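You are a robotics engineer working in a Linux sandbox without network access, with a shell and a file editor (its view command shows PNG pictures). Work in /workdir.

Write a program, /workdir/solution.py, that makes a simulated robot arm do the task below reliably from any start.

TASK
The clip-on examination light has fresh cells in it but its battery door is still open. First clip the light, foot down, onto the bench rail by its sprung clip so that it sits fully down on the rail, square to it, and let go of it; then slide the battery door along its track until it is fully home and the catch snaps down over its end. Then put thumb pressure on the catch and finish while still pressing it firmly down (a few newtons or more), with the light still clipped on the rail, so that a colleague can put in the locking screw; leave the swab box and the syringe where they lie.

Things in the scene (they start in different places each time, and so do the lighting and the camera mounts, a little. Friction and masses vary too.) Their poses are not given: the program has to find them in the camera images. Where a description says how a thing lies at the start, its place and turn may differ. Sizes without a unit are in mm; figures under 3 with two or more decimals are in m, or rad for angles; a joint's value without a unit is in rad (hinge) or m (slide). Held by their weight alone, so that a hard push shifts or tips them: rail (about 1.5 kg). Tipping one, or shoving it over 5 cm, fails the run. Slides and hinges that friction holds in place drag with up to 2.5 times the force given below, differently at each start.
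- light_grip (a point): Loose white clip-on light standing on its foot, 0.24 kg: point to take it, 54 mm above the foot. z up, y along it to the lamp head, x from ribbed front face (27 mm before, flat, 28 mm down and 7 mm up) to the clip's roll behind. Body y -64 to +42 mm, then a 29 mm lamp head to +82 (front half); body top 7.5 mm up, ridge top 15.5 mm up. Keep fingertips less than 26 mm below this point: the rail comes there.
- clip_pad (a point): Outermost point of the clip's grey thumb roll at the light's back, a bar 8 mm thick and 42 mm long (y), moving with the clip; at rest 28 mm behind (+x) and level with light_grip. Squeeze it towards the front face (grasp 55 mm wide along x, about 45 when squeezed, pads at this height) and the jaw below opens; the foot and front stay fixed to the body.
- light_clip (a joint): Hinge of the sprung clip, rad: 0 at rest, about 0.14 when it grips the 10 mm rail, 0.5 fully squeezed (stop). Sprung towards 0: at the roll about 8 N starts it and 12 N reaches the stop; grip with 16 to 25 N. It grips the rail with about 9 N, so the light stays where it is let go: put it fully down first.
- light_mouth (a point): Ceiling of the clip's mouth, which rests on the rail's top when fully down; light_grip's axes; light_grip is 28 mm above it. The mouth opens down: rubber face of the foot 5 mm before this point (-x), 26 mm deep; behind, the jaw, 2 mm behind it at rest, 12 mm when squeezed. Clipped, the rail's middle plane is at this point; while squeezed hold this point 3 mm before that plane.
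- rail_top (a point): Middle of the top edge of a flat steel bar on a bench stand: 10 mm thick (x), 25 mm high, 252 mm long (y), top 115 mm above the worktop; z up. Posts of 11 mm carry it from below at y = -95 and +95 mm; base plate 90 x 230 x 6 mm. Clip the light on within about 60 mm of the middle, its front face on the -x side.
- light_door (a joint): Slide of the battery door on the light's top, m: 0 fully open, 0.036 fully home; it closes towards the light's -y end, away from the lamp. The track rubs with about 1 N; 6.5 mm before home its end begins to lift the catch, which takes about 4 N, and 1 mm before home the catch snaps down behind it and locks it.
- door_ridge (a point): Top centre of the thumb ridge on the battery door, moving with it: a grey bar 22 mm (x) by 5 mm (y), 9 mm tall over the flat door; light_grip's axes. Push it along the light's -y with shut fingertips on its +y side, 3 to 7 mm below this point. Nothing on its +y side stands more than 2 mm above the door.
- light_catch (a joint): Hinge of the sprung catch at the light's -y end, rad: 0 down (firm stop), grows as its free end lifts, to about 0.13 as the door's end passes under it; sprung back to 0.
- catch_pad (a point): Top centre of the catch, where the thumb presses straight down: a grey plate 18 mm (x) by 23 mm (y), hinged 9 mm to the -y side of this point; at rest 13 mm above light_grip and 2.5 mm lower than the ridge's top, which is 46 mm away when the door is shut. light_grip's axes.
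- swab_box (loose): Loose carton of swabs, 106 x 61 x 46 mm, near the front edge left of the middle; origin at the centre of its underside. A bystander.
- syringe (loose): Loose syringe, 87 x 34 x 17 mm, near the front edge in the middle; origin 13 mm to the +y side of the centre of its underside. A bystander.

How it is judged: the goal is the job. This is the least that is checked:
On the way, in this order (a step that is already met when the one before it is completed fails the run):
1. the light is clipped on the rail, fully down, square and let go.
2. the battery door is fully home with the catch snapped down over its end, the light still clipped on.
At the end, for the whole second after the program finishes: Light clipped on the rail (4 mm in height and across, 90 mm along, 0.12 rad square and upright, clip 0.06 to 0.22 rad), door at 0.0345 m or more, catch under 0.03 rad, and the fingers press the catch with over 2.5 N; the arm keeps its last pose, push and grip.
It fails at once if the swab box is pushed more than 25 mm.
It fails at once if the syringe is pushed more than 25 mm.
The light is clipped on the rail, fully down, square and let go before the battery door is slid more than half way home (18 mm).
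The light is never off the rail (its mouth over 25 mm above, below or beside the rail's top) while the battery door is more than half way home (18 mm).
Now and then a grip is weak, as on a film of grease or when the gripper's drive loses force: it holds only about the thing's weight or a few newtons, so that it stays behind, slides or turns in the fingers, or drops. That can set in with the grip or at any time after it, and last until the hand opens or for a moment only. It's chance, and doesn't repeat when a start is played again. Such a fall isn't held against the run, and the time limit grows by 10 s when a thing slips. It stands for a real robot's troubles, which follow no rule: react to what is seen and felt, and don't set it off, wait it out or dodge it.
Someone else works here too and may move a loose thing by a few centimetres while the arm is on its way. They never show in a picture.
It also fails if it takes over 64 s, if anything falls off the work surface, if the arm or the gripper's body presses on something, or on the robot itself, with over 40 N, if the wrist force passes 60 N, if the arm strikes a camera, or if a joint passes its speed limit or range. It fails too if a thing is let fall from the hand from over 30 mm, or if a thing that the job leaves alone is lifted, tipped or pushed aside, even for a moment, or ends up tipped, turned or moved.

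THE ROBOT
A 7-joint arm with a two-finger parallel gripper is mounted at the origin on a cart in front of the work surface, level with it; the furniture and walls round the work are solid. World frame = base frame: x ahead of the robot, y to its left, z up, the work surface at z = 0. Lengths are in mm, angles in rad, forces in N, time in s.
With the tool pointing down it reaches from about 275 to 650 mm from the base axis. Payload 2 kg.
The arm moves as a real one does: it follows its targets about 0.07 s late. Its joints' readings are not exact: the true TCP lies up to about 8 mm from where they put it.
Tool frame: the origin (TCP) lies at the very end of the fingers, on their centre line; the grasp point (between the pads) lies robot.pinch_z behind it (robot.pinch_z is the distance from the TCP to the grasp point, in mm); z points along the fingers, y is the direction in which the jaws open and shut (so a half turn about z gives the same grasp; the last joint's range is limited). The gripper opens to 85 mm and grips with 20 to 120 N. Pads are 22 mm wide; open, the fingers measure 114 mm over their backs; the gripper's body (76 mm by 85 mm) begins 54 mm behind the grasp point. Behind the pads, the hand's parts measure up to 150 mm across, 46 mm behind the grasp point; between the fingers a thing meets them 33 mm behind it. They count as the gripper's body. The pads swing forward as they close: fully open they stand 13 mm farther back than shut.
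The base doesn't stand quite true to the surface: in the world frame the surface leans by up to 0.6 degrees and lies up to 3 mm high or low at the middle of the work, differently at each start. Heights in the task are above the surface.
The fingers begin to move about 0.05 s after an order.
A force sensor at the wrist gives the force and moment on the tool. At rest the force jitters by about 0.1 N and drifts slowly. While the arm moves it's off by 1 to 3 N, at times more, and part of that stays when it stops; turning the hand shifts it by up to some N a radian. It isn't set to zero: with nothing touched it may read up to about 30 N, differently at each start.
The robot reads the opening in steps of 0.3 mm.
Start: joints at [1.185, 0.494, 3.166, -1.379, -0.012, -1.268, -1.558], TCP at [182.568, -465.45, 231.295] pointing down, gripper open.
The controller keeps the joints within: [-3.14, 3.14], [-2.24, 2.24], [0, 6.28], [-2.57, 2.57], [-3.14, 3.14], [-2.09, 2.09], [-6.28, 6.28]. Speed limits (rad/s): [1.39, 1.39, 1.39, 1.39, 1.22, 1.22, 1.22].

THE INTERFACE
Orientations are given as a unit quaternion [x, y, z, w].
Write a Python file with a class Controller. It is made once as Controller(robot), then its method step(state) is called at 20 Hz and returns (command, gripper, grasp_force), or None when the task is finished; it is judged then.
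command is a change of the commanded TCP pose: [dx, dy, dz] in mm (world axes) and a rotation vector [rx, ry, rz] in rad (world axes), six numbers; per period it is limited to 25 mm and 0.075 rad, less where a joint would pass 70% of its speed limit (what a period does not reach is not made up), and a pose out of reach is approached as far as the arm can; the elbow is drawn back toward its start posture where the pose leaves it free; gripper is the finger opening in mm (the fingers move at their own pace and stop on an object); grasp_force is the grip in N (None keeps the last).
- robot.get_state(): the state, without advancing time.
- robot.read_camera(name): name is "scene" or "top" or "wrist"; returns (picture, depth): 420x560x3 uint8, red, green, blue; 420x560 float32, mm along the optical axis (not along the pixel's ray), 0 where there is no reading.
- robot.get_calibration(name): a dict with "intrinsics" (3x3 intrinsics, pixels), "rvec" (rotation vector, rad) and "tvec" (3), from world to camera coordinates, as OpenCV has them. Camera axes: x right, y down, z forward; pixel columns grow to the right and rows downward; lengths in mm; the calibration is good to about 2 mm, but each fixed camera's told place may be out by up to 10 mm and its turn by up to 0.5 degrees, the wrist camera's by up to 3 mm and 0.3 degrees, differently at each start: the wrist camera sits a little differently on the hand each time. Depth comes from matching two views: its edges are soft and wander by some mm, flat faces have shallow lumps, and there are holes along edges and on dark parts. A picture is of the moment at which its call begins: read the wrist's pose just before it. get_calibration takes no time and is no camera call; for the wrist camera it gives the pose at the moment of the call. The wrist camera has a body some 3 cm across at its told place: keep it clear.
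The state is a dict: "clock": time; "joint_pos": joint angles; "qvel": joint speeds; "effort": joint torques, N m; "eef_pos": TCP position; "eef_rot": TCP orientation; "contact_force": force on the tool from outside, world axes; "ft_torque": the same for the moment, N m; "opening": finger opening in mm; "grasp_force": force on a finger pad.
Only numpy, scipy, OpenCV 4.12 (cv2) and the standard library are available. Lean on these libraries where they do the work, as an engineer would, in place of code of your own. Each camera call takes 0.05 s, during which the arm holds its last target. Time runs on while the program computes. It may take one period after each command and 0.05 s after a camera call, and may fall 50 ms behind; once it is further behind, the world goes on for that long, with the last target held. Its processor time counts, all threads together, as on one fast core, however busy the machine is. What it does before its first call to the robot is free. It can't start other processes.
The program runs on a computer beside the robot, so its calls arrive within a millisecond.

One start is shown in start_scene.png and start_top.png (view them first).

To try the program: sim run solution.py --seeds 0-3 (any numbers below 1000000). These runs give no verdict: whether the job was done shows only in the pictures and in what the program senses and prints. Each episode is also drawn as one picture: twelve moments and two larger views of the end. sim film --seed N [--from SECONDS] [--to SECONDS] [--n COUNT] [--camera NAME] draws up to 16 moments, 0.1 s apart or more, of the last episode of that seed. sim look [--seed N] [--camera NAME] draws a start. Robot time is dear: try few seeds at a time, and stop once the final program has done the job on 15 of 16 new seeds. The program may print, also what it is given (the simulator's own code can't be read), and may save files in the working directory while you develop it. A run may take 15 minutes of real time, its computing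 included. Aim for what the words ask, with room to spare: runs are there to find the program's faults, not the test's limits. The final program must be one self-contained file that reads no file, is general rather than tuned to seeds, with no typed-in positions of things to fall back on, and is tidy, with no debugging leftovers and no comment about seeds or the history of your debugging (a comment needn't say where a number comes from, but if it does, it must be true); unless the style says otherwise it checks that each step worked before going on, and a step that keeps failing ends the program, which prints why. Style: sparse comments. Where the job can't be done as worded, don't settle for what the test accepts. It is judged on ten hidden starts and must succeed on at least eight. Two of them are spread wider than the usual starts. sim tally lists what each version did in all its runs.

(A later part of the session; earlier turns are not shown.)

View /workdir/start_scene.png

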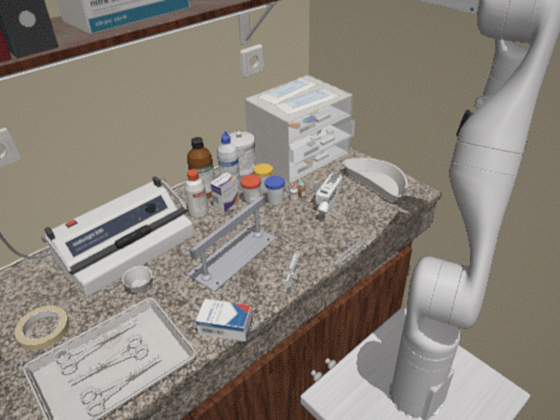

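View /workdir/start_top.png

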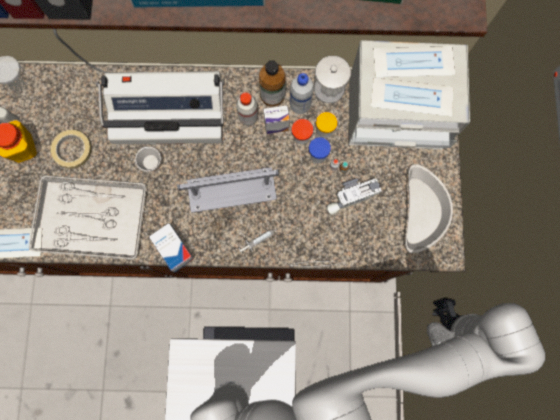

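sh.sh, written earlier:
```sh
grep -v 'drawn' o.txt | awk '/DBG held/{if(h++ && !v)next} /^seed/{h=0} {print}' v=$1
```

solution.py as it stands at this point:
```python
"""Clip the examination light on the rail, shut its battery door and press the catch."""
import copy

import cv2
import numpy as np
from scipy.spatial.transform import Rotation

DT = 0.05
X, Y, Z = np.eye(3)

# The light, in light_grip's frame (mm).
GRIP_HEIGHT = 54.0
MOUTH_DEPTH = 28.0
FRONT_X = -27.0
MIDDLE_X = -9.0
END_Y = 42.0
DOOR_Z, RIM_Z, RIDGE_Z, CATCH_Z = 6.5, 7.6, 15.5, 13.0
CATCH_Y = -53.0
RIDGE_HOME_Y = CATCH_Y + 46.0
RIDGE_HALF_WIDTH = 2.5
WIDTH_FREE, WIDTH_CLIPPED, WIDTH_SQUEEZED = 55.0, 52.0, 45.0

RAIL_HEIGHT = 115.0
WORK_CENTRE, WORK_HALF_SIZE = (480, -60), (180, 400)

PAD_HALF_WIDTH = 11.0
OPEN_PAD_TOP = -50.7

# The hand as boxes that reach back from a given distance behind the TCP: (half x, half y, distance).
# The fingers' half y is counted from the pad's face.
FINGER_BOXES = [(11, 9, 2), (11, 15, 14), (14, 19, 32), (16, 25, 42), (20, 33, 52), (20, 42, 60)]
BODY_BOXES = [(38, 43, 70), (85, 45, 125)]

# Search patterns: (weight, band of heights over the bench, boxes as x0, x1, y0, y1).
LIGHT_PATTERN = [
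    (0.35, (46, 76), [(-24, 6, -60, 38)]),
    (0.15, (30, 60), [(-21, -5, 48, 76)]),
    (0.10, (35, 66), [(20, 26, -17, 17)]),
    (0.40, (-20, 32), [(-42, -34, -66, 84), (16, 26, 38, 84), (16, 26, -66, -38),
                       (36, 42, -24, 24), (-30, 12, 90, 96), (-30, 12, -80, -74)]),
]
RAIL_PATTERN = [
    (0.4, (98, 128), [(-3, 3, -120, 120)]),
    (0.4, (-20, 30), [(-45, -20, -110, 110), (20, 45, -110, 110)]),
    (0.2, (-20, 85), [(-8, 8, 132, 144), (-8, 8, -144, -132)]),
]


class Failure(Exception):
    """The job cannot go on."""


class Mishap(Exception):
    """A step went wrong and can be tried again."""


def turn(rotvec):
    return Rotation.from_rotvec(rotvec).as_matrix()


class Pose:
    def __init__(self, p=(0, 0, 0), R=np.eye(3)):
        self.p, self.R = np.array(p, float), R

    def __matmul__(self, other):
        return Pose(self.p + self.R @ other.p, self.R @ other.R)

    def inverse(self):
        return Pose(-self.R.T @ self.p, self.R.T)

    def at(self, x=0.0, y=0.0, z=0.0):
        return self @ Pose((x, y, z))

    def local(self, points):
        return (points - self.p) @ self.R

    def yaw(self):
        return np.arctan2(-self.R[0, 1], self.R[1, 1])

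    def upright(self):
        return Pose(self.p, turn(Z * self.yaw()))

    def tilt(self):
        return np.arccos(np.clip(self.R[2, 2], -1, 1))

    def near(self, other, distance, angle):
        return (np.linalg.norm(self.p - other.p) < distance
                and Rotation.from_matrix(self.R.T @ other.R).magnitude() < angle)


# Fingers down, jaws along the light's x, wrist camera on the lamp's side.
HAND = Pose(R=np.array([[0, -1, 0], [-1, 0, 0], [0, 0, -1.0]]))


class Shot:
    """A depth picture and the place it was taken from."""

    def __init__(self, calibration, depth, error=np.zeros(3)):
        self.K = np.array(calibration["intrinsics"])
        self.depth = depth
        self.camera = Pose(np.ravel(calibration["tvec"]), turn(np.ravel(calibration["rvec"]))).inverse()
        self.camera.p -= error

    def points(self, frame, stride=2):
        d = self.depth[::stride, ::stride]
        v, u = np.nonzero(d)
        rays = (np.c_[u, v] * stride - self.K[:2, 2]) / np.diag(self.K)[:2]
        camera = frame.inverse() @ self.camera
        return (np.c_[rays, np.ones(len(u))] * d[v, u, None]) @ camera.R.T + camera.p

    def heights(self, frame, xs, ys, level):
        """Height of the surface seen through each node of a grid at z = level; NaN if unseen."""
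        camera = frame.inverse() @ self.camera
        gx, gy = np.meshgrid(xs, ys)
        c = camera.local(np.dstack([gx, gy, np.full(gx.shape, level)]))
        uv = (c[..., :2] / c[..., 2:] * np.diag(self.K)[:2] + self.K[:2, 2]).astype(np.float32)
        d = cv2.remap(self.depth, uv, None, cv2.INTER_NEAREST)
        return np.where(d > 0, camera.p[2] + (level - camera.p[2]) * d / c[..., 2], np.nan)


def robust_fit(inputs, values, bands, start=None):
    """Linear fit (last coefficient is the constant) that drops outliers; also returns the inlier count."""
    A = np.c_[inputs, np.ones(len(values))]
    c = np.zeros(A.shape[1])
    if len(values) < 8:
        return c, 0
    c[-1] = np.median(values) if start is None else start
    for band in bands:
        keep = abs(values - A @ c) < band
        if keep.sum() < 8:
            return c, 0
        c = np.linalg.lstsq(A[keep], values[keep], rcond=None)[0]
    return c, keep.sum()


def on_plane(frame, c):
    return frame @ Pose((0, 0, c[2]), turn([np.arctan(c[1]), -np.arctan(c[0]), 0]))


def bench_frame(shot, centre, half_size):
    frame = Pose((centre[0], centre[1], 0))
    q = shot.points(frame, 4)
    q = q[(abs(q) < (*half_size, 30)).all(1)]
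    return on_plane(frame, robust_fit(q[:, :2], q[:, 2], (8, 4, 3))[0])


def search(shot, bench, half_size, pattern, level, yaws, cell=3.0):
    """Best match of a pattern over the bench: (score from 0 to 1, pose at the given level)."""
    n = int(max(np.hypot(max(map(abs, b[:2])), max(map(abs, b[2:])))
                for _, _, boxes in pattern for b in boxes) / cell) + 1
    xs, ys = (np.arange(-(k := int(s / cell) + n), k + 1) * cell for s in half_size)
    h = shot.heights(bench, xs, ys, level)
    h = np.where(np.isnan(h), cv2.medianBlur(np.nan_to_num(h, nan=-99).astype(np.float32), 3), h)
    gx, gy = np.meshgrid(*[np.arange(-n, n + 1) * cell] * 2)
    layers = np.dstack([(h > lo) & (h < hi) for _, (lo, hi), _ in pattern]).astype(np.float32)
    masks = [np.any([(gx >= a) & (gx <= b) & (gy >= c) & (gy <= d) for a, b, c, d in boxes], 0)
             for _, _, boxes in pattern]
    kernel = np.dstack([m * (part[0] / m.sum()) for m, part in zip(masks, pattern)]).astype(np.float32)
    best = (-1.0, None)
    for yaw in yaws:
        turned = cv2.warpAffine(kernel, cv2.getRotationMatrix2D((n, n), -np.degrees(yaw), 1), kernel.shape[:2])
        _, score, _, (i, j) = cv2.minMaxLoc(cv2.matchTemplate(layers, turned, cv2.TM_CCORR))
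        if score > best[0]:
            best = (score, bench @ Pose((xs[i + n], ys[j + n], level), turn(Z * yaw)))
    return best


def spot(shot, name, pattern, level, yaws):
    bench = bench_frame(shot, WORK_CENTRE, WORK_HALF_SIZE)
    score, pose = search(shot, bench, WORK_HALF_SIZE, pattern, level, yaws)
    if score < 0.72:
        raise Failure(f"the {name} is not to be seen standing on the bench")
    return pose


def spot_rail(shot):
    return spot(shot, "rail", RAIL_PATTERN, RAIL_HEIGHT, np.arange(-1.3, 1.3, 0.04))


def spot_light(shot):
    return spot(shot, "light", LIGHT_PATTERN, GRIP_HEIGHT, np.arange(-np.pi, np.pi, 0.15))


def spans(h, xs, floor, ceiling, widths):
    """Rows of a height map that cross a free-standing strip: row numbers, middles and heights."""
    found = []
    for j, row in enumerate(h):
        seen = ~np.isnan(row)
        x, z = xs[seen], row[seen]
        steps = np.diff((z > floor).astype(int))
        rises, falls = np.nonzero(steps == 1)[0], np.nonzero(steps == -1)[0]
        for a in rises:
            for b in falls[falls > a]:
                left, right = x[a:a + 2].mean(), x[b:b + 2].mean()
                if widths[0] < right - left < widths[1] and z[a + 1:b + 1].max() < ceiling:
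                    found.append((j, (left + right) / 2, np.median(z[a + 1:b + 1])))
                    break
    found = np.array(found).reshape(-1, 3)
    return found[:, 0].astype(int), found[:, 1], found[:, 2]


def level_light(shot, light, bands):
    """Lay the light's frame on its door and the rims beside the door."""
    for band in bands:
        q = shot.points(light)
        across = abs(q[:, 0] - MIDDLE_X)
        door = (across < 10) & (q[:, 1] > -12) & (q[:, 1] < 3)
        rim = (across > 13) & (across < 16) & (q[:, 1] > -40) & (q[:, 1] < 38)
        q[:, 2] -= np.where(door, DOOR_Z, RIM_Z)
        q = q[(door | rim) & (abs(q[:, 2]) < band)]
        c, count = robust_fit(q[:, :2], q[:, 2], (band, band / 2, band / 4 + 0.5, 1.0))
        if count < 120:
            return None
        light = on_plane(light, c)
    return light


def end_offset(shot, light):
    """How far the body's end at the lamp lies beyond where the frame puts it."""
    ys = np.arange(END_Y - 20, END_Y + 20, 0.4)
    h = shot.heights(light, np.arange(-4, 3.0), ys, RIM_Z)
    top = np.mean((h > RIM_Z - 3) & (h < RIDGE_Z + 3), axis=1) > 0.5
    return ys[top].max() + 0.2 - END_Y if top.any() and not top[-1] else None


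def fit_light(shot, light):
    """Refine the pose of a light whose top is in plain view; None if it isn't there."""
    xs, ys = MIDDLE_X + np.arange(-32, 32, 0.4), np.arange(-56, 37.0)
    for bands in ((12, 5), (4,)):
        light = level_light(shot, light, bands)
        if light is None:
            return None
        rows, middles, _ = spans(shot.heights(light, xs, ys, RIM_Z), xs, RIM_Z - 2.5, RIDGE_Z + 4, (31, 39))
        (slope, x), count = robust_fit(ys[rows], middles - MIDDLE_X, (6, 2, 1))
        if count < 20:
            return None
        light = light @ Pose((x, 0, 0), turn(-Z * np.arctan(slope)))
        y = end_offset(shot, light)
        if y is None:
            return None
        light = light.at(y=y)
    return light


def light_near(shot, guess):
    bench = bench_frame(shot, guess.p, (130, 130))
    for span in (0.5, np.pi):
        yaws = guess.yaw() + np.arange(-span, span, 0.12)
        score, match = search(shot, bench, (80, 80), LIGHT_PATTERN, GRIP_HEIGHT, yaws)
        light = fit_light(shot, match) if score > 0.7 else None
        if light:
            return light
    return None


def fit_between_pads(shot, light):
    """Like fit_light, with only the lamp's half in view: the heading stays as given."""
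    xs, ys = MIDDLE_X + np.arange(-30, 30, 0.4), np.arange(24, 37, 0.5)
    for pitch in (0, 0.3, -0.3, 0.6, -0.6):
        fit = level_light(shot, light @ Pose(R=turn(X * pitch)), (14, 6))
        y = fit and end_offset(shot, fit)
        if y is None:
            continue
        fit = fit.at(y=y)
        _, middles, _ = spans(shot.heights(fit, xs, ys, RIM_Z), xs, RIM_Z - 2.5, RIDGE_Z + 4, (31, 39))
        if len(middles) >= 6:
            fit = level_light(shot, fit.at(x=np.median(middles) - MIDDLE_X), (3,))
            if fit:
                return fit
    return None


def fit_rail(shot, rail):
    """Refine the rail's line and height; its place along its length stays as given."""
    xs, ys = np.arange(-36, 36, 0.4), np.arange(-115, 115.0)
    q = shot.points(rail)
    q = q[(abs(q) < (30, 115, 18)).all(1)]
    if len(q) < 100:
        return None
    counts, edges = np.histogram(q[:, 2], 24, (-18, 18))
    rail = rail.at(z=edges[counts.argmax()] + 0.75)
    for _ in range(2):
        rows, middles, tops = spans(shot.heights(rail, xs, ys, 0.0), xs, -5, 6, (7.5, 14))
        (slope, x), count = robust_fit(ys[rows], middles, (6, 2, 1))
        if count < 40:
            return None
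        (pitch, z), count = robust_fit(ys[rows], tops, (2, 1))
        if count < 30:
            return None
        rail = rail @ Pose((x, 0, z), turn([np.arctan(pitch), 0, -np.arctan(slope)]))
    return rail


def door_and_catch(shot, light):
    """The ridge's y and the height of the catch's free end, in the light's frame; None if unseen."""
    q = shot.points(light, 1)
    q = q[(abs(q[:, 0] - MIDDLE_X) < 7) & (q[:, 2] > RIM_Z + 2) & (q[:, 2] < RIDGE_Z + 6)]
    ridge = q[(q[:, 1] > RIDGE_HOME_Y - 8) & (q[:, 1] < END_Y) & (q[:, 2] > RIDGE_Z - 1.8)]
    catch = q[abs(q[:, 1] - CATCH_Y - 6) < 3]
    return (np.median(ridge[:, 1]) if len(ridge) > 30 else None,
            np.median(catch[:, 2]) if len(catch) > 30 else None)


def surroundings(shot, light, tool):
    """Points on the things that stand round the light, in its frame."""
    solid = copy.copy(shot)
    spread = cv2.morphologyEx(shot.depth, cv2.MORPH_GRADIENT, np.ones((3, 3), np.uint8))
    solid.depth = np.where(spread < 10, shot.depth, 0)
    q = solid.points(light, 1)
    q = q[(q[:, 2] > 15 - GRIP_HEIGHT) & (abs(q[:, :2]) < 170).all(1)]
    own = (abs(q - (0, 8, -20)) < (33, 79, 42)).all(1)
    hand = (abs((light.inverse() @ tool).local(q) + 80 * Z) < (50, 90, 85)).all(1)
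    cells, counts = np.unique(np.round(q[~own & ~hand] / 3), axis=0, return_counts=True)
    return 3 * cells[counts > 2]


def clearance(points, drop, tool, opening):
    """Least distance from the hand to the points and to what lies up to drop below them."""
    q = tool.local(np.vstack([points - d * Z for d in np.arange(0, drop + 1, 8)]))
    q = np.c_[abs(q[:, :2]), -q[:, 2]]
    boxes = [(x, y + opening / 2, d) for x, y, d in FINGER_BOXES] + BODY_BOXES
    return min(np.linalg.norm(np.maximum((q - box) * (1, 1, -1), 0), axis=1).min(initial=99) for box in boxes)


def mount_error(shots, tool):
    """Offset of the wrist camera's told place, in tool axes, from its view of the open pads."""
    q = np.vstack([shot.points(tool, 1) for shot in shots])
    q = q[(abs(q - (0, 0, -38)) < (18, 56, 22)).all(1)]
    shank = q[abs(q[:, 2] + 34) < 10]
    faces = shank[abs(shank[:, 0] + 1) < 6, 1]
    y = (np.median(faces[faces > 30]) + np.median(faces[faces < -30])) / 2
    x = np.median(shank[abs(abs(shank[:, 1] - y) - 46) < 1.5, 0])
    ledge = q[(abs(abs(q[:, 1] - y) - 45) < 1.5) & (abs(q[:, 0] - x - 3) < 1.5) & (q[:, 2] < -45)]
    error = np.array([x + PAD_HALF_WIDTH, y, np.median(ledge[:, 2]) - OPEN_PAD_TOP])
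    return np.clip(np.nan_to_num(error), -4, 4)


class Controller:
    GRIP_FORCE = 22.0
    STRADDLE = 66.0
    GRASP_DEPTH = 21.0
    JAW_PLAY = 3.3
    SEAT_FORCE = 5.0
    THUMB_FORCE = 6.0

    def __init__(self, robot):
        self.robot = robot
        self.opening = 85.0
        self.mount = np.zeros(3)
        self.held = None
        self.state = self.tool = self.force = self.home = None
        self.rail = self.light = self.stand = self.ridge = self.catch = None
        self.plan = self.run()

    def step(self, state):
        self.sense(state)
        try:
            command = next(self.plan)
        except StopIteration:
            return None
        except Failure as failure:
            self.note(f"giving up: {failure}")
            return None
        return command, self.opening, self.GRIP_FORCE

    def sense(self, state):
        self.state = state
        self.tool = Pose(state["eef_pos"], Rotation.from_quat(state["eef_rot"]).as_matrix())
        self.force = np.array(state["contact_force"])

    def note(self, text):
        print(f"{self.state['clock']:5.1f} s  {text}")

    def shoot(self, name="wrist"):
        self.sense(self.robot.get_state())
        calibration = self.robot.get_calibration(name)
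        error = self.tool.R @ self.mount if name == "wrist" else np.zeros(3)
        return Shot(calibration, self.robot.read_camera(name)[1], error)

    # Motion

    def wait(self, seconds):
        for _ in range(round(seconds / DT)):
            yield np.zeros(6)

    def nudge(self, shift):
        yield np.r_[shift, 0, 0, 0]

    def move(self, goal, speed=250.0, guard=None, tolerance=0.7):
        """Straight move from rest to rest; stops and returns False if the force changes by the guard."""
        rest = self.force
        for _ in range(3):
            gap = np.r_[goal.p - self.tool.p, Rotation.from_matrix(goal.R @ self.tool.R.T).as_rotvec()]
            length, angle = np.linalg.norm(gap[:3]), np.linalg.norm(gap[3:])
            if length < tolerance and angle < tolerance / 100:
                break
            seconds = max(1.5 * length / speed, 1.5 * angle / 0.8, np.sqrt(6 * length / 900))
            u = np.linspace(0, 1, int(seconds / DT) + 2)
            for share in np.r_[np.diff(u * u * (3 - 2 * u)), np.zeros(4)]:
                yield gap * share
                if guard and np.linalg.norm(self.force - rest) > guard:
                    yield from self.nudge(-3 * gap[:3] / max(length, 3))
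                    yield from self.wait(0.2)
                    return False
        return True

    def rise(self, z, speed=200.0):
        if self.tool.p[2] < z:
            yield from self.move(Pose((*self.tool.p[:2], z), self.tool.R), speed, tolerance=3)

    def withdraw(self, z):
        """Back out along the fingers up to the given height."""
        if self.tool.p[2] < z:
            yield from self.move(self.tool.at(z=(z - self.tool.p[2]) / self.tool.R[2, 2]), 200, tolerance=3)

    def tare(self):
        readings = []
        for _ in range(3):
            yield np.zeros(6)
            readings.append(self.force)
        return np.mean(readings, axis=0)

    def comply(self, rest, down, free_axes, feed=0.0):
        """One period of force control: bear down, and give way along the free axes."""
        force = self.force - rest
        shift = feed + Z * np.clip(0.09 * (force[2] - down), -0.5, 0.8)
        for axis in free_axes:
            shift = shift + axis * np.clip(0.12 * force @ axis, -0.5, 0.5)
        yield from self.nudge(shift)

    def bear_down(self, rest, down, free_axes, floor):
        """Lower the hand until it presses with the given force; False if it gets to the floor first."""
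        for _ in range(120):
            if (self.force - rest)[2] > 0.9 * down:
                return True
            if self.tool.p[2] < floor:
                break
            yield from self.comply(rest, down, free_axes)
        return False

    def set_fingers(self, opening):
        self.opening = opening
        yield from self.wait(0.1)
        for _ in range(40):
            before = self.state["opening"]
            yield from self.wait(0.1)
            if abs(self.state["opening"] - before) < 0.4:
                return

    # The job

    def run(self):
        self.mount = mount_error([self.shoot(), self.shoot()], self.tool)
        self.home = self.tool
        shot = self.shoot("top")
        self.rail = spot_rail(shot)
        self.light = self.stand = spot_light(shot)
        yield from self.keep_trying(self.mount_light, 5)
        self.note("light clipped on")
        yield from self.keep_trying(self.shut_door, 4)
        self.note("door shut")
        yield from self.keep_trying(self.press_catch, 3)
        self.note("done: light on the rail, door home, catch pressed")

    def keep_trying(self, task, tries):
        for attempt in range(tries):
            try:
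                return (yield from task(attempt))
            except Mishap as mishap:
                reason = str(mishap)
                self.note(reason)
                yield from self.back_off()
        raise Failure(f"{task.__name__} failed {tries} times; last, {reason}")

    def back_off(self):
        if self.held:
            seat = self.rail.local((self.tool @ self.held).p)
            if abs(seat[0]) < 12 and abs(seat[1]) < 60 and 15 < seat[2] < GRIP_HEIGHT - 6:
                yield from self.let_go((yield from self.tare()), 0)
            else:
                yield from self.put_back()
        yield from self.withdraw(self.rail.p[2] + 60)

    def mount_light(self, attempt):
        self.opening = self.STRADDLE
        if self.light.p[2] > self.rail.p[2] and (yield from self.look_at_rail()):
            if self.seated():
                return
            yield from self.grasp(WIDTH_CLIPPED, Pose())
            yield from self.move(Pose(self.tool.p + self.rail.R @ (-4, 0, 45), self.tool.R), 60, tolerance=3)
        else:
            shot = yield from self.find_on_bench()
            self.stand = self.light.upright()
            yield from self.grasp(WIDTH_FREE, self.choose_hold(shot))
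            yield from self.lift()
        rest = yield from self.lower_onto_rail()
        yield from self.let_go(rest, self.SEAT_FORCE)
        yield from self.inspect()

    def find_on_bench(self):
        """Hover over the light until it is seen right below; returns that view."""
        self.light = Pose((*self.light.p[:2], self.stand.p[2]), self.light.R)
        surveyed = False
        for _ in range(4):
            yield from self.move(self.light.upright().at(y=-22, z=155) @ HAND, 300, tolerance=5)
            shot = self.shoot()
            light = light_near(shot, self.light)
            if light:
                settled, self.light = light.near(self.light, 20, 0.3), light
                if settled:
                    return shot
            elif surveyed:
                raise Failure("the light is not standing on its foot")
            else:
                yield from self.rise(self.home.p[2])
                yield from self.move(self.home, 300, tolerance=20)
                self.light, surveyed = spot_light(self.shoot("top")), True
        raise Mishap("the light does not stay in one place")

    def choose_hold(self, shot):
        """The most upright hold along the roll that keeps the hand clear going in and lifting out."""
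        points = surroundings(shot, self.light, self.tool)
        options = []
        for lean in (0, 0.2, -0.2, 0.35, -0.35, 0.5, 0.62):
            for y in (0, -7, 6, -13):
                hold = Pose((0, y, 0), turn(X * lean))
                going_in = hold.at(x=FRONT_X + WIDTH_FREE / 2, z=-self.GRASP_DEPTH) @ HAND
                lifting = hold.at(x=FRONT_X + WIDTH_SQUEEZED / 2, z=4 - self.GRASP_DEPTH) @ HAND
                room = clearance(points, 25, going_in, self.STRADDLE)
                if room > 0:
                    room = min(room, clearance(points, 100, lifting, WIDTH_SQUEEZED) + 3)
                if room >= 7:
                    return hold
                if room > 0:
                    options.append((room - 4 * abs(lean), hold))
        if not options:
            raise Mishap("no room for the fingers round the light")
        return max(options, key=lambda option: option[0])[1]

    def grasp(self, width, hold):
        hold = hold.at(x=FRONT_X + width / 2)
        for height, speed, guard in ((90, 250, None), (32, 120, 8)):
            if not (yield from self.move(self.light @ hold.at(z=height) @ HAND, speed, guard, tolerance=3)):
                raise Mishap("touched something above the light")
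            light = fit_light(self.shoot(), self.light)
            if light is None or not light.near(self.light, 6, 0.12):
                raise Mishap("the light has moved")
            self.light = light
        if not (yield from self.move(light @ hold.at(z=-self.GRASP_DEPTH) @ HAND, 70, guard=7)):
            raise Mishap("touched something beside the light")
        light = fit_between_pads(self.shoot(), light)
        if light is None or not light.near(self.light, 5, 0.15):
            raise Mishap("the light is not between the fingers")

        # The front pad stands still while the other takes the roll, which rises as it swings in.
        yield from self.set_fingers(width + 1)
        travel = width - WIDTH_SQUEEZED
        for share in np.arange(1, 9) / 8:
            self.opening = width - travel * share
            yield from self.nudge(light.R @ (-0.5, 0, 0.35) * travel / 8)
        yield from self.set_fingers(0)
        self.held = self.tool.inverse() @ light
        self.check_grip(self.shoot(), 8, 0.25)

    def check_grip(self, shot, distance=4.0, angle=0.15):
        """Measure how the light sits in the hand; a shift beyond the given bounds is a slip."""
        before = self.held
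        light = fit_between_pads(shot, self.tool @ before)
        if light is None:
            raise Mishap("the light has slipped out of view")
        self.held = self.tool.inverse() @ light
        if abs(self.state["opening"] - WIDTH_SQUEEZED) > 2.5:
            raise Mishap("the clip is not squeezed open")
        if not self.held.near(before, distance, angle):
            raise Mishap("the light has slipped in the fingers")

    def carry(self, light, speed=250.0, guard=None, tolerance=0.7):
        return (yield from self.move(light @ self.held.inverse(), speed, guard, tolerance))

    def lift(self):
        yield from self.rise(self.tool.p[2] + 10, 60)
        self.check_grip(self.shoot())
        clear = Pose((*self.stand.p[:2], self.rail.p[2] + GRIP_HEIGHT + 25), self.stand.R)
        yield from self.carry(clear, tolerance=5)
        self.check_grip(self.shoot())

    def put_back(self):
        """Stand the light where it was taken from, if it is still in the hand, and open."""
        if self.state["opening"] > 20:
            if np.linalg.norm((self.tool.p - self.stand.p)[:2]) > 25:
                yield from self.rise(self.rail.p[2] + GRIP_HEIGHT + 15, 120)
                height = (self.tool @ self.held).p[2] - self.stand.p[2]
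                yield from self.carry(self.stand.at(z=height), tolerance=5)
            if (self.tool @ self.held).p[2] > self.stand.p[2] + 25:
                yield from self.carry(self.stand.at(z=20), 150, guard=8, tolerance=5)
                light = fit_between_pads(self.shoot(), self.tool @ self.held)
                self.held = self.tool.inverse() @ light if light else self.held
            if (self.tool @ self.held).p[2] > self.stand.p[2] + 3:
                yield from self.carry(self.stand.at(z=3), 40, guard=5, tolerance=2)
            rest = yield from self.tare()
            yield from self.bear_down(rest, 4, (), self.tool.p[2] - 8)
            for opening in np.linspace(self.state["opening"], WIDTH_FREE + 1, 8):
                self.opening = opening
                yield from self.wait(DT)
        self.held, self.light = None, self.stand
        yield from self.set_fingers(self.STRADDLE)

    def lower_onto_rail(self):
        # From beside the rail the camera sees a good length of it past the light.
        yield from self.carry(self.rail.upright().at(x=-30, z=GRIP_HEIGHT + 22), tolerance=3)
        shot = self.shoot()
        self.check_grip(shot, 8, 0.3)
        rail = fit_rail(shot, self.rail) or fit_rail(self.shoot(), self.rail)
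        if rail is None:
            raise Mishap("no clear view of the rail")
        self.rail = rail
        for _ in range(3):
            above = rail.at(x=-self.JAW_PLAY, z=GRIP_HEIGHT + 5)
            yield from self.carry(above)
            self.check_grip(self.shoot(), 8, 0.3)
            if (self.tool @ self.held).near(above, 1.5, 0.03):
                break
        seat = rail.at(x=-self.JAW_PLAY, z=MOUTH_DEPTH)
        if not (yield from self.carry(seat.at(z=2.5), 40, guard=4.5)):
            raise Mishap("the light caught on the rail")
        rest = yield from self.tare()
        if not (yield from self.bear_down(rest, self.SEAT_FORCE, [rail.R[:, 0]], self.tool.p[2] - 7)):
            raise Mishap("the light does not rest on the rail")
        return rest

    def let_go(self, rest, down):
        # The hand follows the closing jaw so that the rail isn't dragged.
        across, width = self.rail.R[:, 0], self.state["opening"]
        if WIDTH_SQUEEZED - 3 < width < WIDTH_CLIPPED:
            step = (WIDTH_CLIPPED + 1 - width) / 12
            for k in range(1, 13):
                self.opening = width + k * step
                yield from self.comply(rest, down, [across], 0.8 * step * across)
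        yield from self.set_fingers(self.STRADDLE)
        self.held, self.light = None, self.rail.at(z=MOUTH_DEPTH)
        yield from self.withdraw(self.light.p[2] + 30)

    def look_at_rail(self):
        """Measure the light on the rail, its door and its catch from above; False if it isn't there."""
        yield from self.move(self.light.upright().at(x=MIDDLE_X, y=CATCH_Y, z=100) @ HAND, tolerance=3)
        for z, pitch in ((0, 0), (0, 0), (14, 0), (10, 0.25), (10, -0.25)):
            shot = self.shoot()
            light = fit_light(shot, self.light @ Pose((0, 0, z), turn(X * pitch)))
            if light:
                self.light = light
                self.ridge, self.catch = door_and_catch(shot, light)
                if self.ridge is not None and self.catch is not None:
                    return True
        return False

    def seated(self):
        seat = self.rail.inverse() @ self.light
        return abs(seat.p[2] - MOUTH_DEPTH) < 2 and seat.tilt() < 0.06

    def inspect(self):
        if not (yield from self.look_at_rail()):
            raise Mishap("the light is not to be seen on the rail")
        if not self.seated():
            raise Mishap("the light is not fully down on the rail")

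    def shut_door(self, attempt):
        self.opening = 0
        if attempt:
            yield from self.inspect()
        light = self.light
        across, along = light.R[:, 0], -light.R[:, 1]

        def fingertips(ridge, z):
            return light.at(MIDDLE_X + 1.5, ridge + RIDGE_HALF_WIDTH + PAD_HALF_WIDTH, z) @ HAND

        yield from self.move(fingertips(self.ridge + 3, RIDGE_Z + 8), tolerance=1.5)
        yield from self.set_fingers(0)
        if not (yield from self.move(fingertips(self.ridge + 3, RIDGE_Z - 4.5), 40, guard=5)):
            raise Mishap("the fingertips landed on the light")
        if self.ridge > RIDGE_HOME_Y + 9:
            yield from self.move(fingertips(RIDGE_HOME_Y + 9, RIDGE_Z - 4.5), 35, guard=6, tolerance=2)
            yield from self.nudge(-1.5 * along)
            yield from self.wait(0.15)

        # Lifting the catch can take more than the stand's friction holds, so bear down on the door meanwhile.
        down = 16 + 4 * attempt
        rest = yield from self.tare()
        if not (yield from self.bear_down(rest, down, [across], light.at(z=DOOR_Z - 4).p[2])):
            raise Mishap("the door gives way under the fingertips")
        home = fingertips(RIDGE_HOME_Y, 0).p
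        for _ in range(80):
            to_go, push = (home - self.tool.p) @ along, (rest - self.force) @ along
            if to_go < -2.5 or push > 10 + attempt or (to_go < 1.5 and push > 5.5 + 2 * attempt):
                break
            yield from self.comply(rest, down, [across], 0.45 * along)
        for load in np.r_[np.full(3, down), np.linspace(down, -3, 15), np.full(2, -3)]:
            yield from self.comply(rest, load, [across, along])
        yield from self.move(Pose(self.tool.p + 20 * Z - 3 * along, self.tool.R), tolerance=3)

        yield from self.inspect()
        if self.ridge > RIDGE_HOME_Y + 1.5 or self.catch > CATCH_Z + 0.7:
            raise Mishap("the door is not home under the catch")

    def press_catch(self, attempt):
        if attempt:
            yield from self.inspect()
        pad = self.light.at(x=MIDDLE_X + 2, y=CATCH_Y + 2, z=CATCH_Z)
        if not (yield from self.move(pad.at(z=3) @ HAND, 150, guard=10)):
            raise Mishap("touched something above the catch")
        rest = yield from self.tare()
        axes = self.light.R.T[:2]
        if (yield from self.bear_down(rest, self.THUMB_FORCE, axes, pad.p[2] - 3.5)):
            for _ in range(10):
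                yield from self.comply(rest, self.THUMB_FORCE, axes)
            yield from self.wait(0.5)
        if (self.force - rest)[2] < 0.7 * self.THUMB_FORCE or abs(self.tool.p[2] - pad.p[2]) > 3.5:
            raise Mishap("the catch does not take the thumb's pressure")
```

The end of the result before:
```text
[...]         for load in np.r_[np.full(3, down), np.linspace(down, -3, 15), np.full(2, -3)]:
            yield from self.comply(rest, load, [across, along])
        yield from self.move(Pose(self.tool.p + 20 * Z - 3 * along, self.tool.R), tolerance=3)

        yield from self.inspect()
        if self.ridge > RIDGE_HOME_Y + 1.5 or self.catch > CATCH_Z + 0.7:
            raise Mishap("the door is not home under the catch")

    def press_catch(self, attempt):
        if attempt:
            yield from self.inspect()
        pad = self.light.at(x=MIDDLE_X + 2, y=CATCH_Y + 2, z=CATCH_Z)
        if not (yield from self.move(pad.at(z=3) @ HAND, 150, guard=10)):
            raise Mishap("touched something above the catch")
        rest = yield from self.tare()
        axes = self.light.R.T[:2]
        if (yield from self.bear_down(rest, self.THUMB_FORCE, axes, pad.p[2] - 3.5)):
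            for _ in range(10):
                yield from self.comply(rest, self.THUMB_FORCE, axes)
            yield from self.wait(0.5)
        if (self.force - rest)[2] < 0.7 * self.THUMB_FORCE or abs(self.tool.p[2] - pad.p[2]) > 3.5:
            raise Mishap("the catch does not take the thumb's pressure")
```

```bash
cd /workdir; python3 - <<'E'
s=open('solution.py').read()
s=s.replace("bands, start=None):","bands):").replace("np.median(values) if start is None else start","np.median(values)")
s=s.replace('''            self.stand = self.light.upright()
''','''            self.stand = self.light.upright()
            self.rail.p[2] = self.stand.p[2] - GRIP_HEIGHT + RAIL_HEIGHT
''')
s=s.replace("np.arange(-36, 36, 0.4), np.arange(-115","np.arange(-42, 42, 0.4), np.arange(-115").replace("(30, 115, 18)","(36, 115, 18)")
open('solution.py','w').write(s)
E
sim run solution.py --seeds 100-115 > o.txt; grep -v printed o.txt
```

```text
seed 100: ran (31.72 s, 0.72 s of it while the program computed)
  peaks (forces smoothed over 0.04 s; joint_speed as a share of its limit): {'wrist_N': 16.77, 'joint_speed': 0.7}
     17.2 s  light clipped on
     26.7 s  door shut
     30.4 s  done: light on the rail, door home, catch pressed
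seed 101: ran (31.0 s, 0.75 s of it while the program computed)
  peaks (forces smoothed over 0.04 s; joint_speed as a share of its limit): {'wrist_N': 16.99, 'joint_speed': 0.63}
     16.8 s  light clipped on
     26.1 s  door shut
     29.7 s  done: light on the rail, door home, catch pressed
seed 102: ran (31.87 s, 0.82 s of it while the program computed)
  peaks (forces smoothed over 0.04 s; joint_speed as a share of its limit): {'wrist_N': 17.02, 'joint_speed': 0.68}; upsets: ['light was moved 26 mm at 2.3 s']
     17.5 s  light clipped on
     26.9 s  door shut
     30.6 s  done: light on the rail, door home, catch pressed
seed 103: ran (31.82 s, 0.77 s of it while the program computed)
  peaks (forces smoothed over 0.04 s; joint_speed as a share of its limit): {'wrist_N': 17.15, 'joint_speed': 0.7}; upsets: ['light was moved 18 mm at 1.7 s']
     17.9 s  light clipped on
     26.9 s  door shut
     30.5 s  done: light on the rail, door home, catch pressed
seed 104: ran (32.85 s, 0.7 s of it while the program computed)
  peaks (forces smoothed over 0.04 s; joint_speed as a share of its limit): {'wrist_N': 16.8, 'joint_speed': 0.7}
     18.4 s  light clipped on
     27.9 s  door shut
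     31.6 s  done: light on the rail, door home, catch pressed
seed 105: ran (32.49 s, 0.69 s of it while the program computed)
  peaks (forces smoothed over 0.04 s; joint_speed as a share of its limit): {'wrist_N': 16.93, 'joint_speed': 0.7}; upsets: ['light was moved 29 mm at 2.4 s']
     17.9 s  light clipped on
     27.5 s  door shut
     31.2 s  done: light on the rail, door home, catch pressed
seed 106: ran (30.87 s, 0.72 s of it while the program computed)
  peaks (forces smoothed over 0.04 s; joint_speed as a share of its limit): {'wrist_N': 16.84, 'joint_speed': 0.64}
     16.7 s  light clipped on
     26.0 s  door shut
     29.6 s  done: light on the rail, door home, catch pressed
seed 107: ran (31.72 s, 0.72 s of it while the program computed)
  peaks (forces smoothed over 0.04 s; joint_speed as a share of its limit): {'wrist_N': 17.29, 'joint_speed': 0.59}
     17.0 s  light clipped on
     26.8 s  door shut
     30.4 s  done: light on the rail, door home, catch pressed
seed 108: ran (31.82 s, 0.72 s of it while the program computed)
  peaks (forces smoothed over 0.04 s; joint_speed as a share of its limit): {'wrist_N': 17.15, 'joint_speed': 0.7}; upsets: ['light was moved 27 mm at 2.0 s']
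     17.5 s  light clipped on
     26.9 s  door shut
     30.5 s  done: light on the rail, door home, catch pressed
seed 109: ran (30.4 s, 0.7 s of it while the program computed)
  peaks (forces smoothed over 0.04 s; joint_speed as a share of its limit): {'wrist_N': 16.82, 'joint_speed': 0.67}
     16.4 s  light clipped on
     25.6 s  door shut
     29.1 s  done: light on the rail, door home, catch pressed
seed 110: ran (31.82 s, 0.72 s of it while the program computed)
  peaks (forces smoothed over 0.04 s; joint_speed as a share of its limit): {'wrist_N': 16.67, 'joint_speed': 0.7}
     17.6 s  light clipped on
     27.0 s  door shut
     30.5 s  done: light on the rail, door home, catch pressed
seed 111: ran (30.75 s, 0.75 s of it while the program computed)
  peaks (forces smoothed over 0.04 s; joint_speed as a share of its limit): {'wrist_N': 17.09, 'joint_speed': 0.7}
     16.6 s  light clipped on
     25.9 s  door shut
     29.4 s  done: light on the rail, door home, catch pressed
seed 112: ran (31.24 s, 0.74 s of it while the program computed)
  peaks (forces smoothed over 0.04 s; joint_speed as a share of its limit): {'wrist_N': 17.01, 'joint_speed': 0.7}
     17.1 s  light clipped on
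     26.4 s  door shut
     29.9 s  done: light on the rail, door home, catch pressed
seed 113: ran (30.56 s, 0.81 s of it while the program computed)
  peaks (forces smoothed over 0.04 s; joint_speed as a share of its limit): {'wrist_N': 17.08, 'joint_speed': 0.62}
     16.7 s  light clipped on
     25.7 s  door shut
     29.3 s  done: light on the rail, door home, catch pressed
seed 114: ran (31.91 s, 0.71 s of it while the program computed)
  peaks (forces smoothed over 0.04 s; joint_speed as a share of its limit): {'wrist_N': 17.22, 'joint_speed': 0.7}
     17.9 s  light clipped on
     27.1 s  door shut
     30.6 s  done: light on the rail, door home, catch pressed
seed 115: ran (31.31 s, 0.71 s of it while the program computed)
  peaks (forces smoothed over 0.04 s; joint_speed as a share of its limit): {'wrist_N': 17.02, 'joint_speed': 0.6}
     16.9 s  light clipped on
     26.3 s  door shut
     30.0 s  done: light on the rail, door home, catch pressed
seed 100 drawn, picture: /workdir/pics/film_54_100.png
seed 101 drawn, picture: /workdir/pics/film_54_101.png
seed 102 drawn, picture: /workdir/pics/film_54_102.png
seed 103 drawn, picture: /workdir/pics/film_54_103.png
seed 104 drawn, picture: /workdir/pics/film_54_104.png
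seed 105 drawn, picture: /workdir/pics/film_54_105.png
seed 106 drawn, picture: /workdir/pics/film_54_106.png
seed 107 drawn, picture: /workdir/pics/film_54_107.png
seed 108 drawn, picture: /workdir/pics/film_54_108.png
seed 109 drawn, picture: /workdir/pics/film_54_109.png
seed 110 drawn, picture: /workdir/pics/film_54_110.png
seed 111 drawn, picture: /workdir/pics/film_54_111.png
seed 112 drawn, picture: /workdir/pics/film_54_112.png
seed 113 drawn, picture: /workdir/pics/film_54_113.png
seed 114 drawn, picture: /workdir/pics/film_54_114.png
seed 115 drawn, picture: /workdir/pics/film_54_115.png
16 run
```

```bash
cd /workdir; python3 -c "
import cv2,numpy as np
a=[cv2.resize(cv2.imread(f'pics/film_54_{i}.png')[675:],None,fx=.55,fy=.55,interpolation=3) for i in range(100,116)]
a+=[a[0]*0]*2
cv2.imwrite('m.png',np.vstack([np.hstack(a[i:i+3]) for i in range(0,18,3)]))"; sim tally; mkdir -p dev; mv a.py base.py ctl*.py dbg.py dev.py f?.py inj.py lg.py p0.py p1.py per.py t*.py v.py sh.sh o*.txt l.txt m2.png dev/; ls
```

View /workdir/m.png

```text
versions 1-2: 5 runs
version 3, dev.py: 1 runs, on seeds 1; peak wrist force 16 N, highest fall 0 mm, largest shift of a thing to be left alone 0 mm
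version 4, dev.py: 2 runs, on seeds 1-2; peak wrist force 18 N, highest fall 0 mm, largest shift of a thing to be left alone 0 mm
version 5, dev.py: 8 runs, on seeds 3-10; peak wrist force 23 N, highest fall 0 mm, largest shift of a thing to be left alone 0 mm
version 6, dev.py: 4 runs, on seeds 0,10,24,59; peak wrist force 17 N, highest fall 0 mm, largest shift of a thing to be left alone 0 mm
version 7, dev.py: 12 runs, on seeds 11-22; peak wrist force 17 N, highest fall 0 mm, largest shift of a thing to be left alone 0 mm
version 8, f1.py: 1 runs, on seeds 31; peak wrist force 17 N, highest fall 0 mm, largest shift of a thing to be left alone 0 mm
version 9, f2.py: 1 runs, on seeds 32; peak wrist force 17 N, highest fall 0 mm, largest shift of a thing to be left alone 0 mm
version 10, f3.py: 1 runs, on seeds 33; peak wrist force 3 N, highest fall 816 mm, largest shift of a thing to be left alone 885 mm
version 11, f4.py: 1 runs, on seeds 34; peak wrist force 17 N, highest fall 0 mm, largest shift of a thing to be left alone 0 mm
version 12, f5.py: 1 runs, on seeds 35; peak wrist force 3 N, highest fall 32 mm, largest shift of a thing to be left alone 0 mm
version 13, f6.py: 1 runs, on seeds 36; peak wrist force 17 N, highest fall 0 mm, largest shift of a thing to be left alone 0 mm
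version 14, solution.py as it stands: 16 runs, on seeds 100-115; peak wrist force 17 N, highest fall 0 mm, largest shift of a thing to be left alone 0 mm
d
dev
m.png
pics
solution.py
start_scene.png
start_top.png
```

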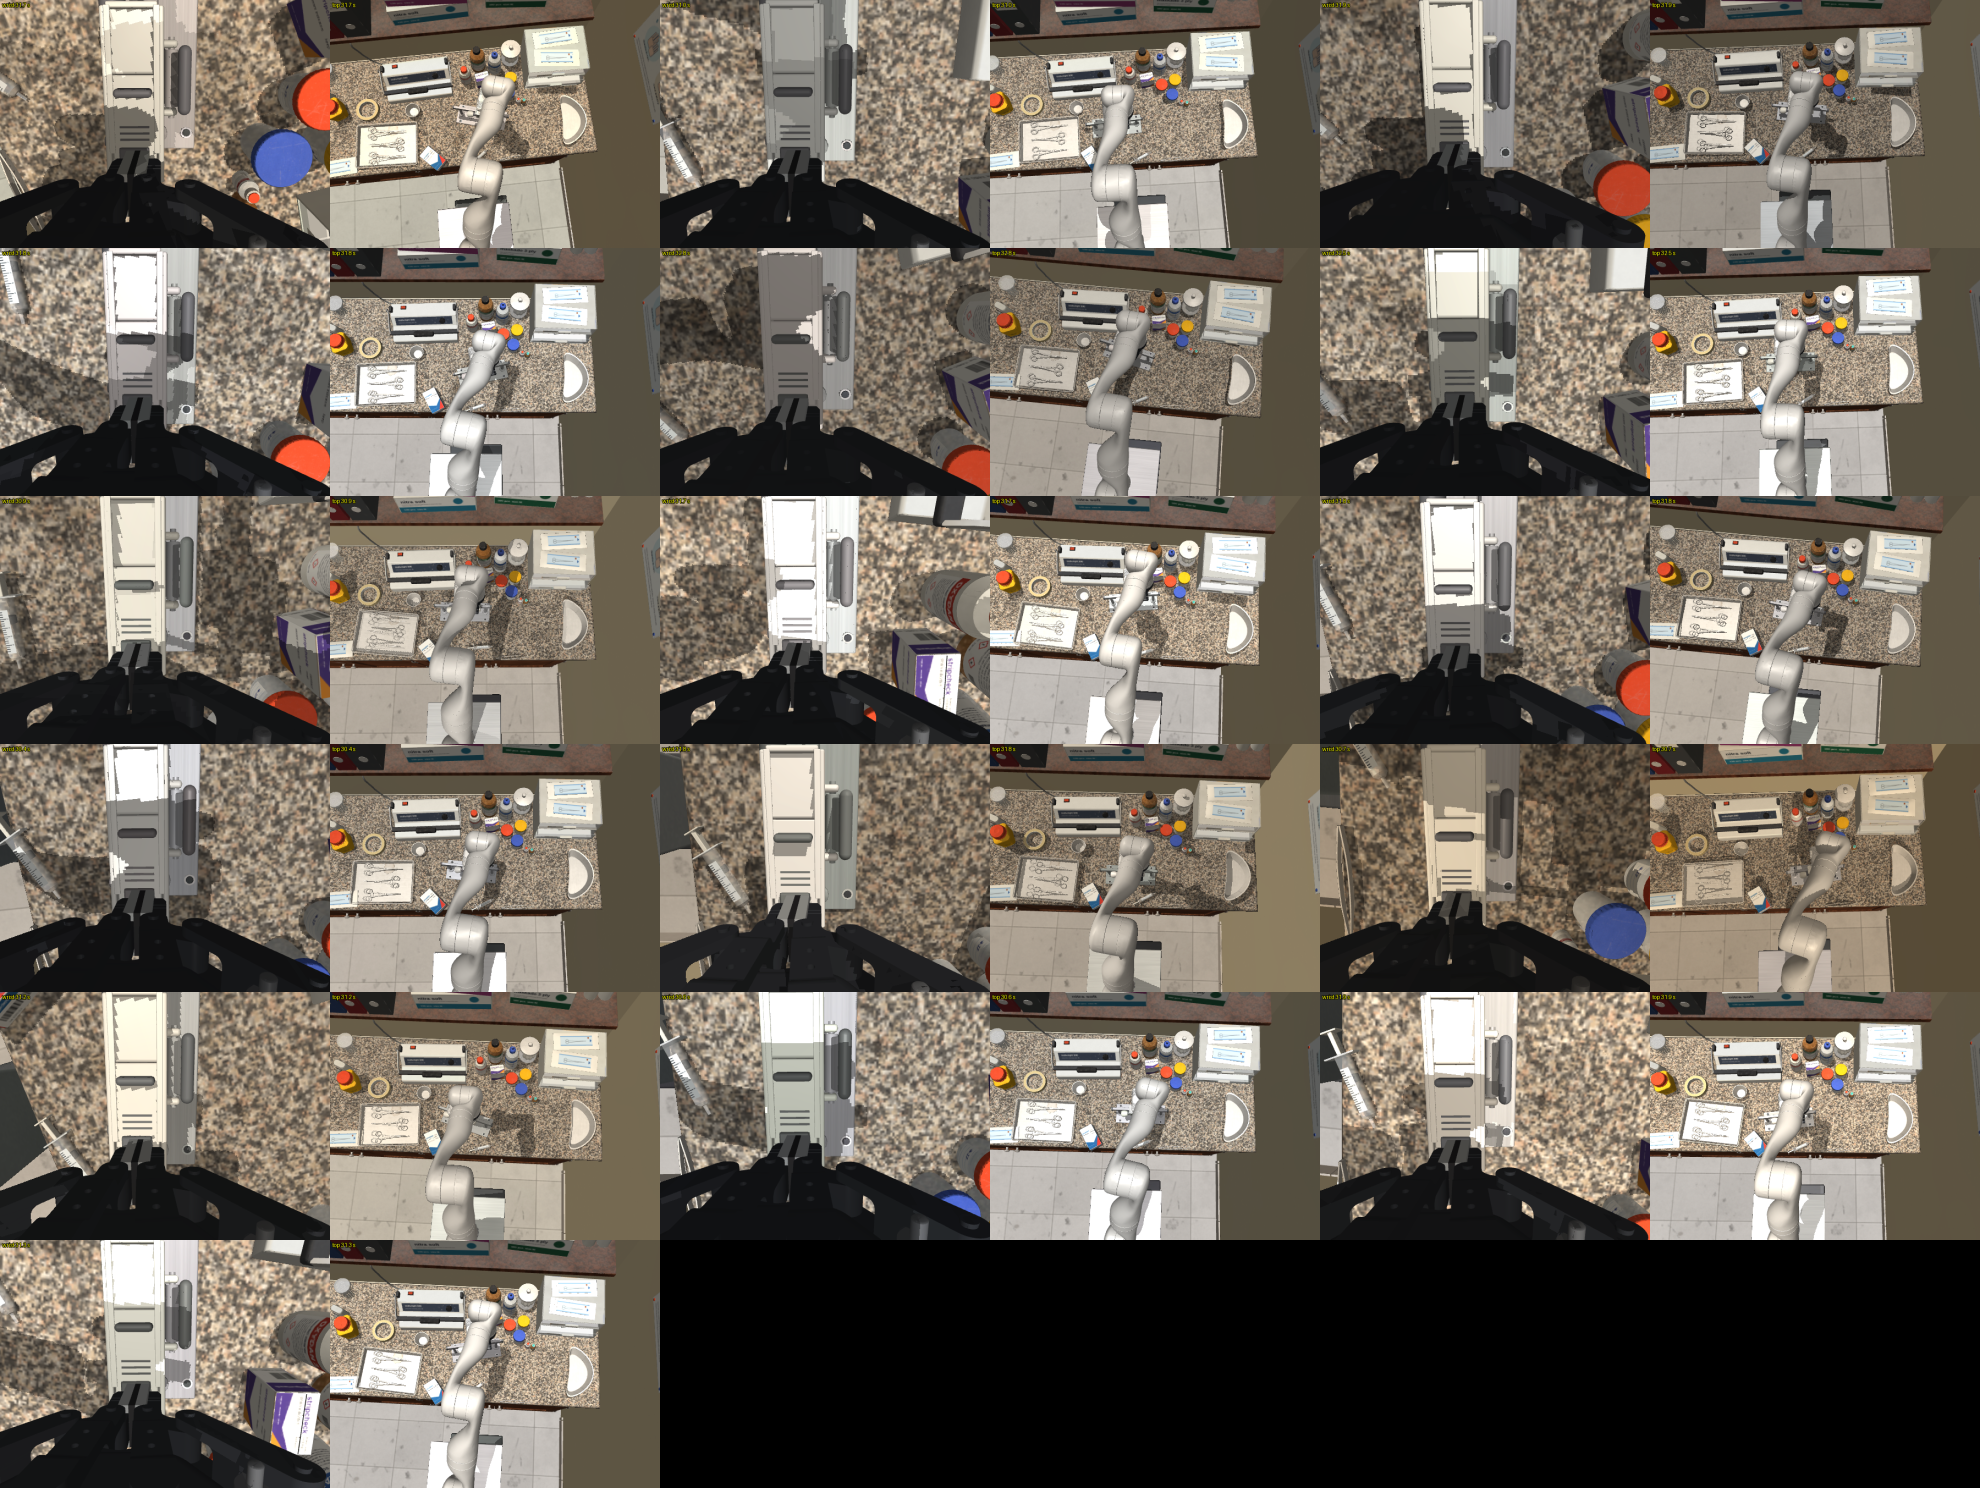

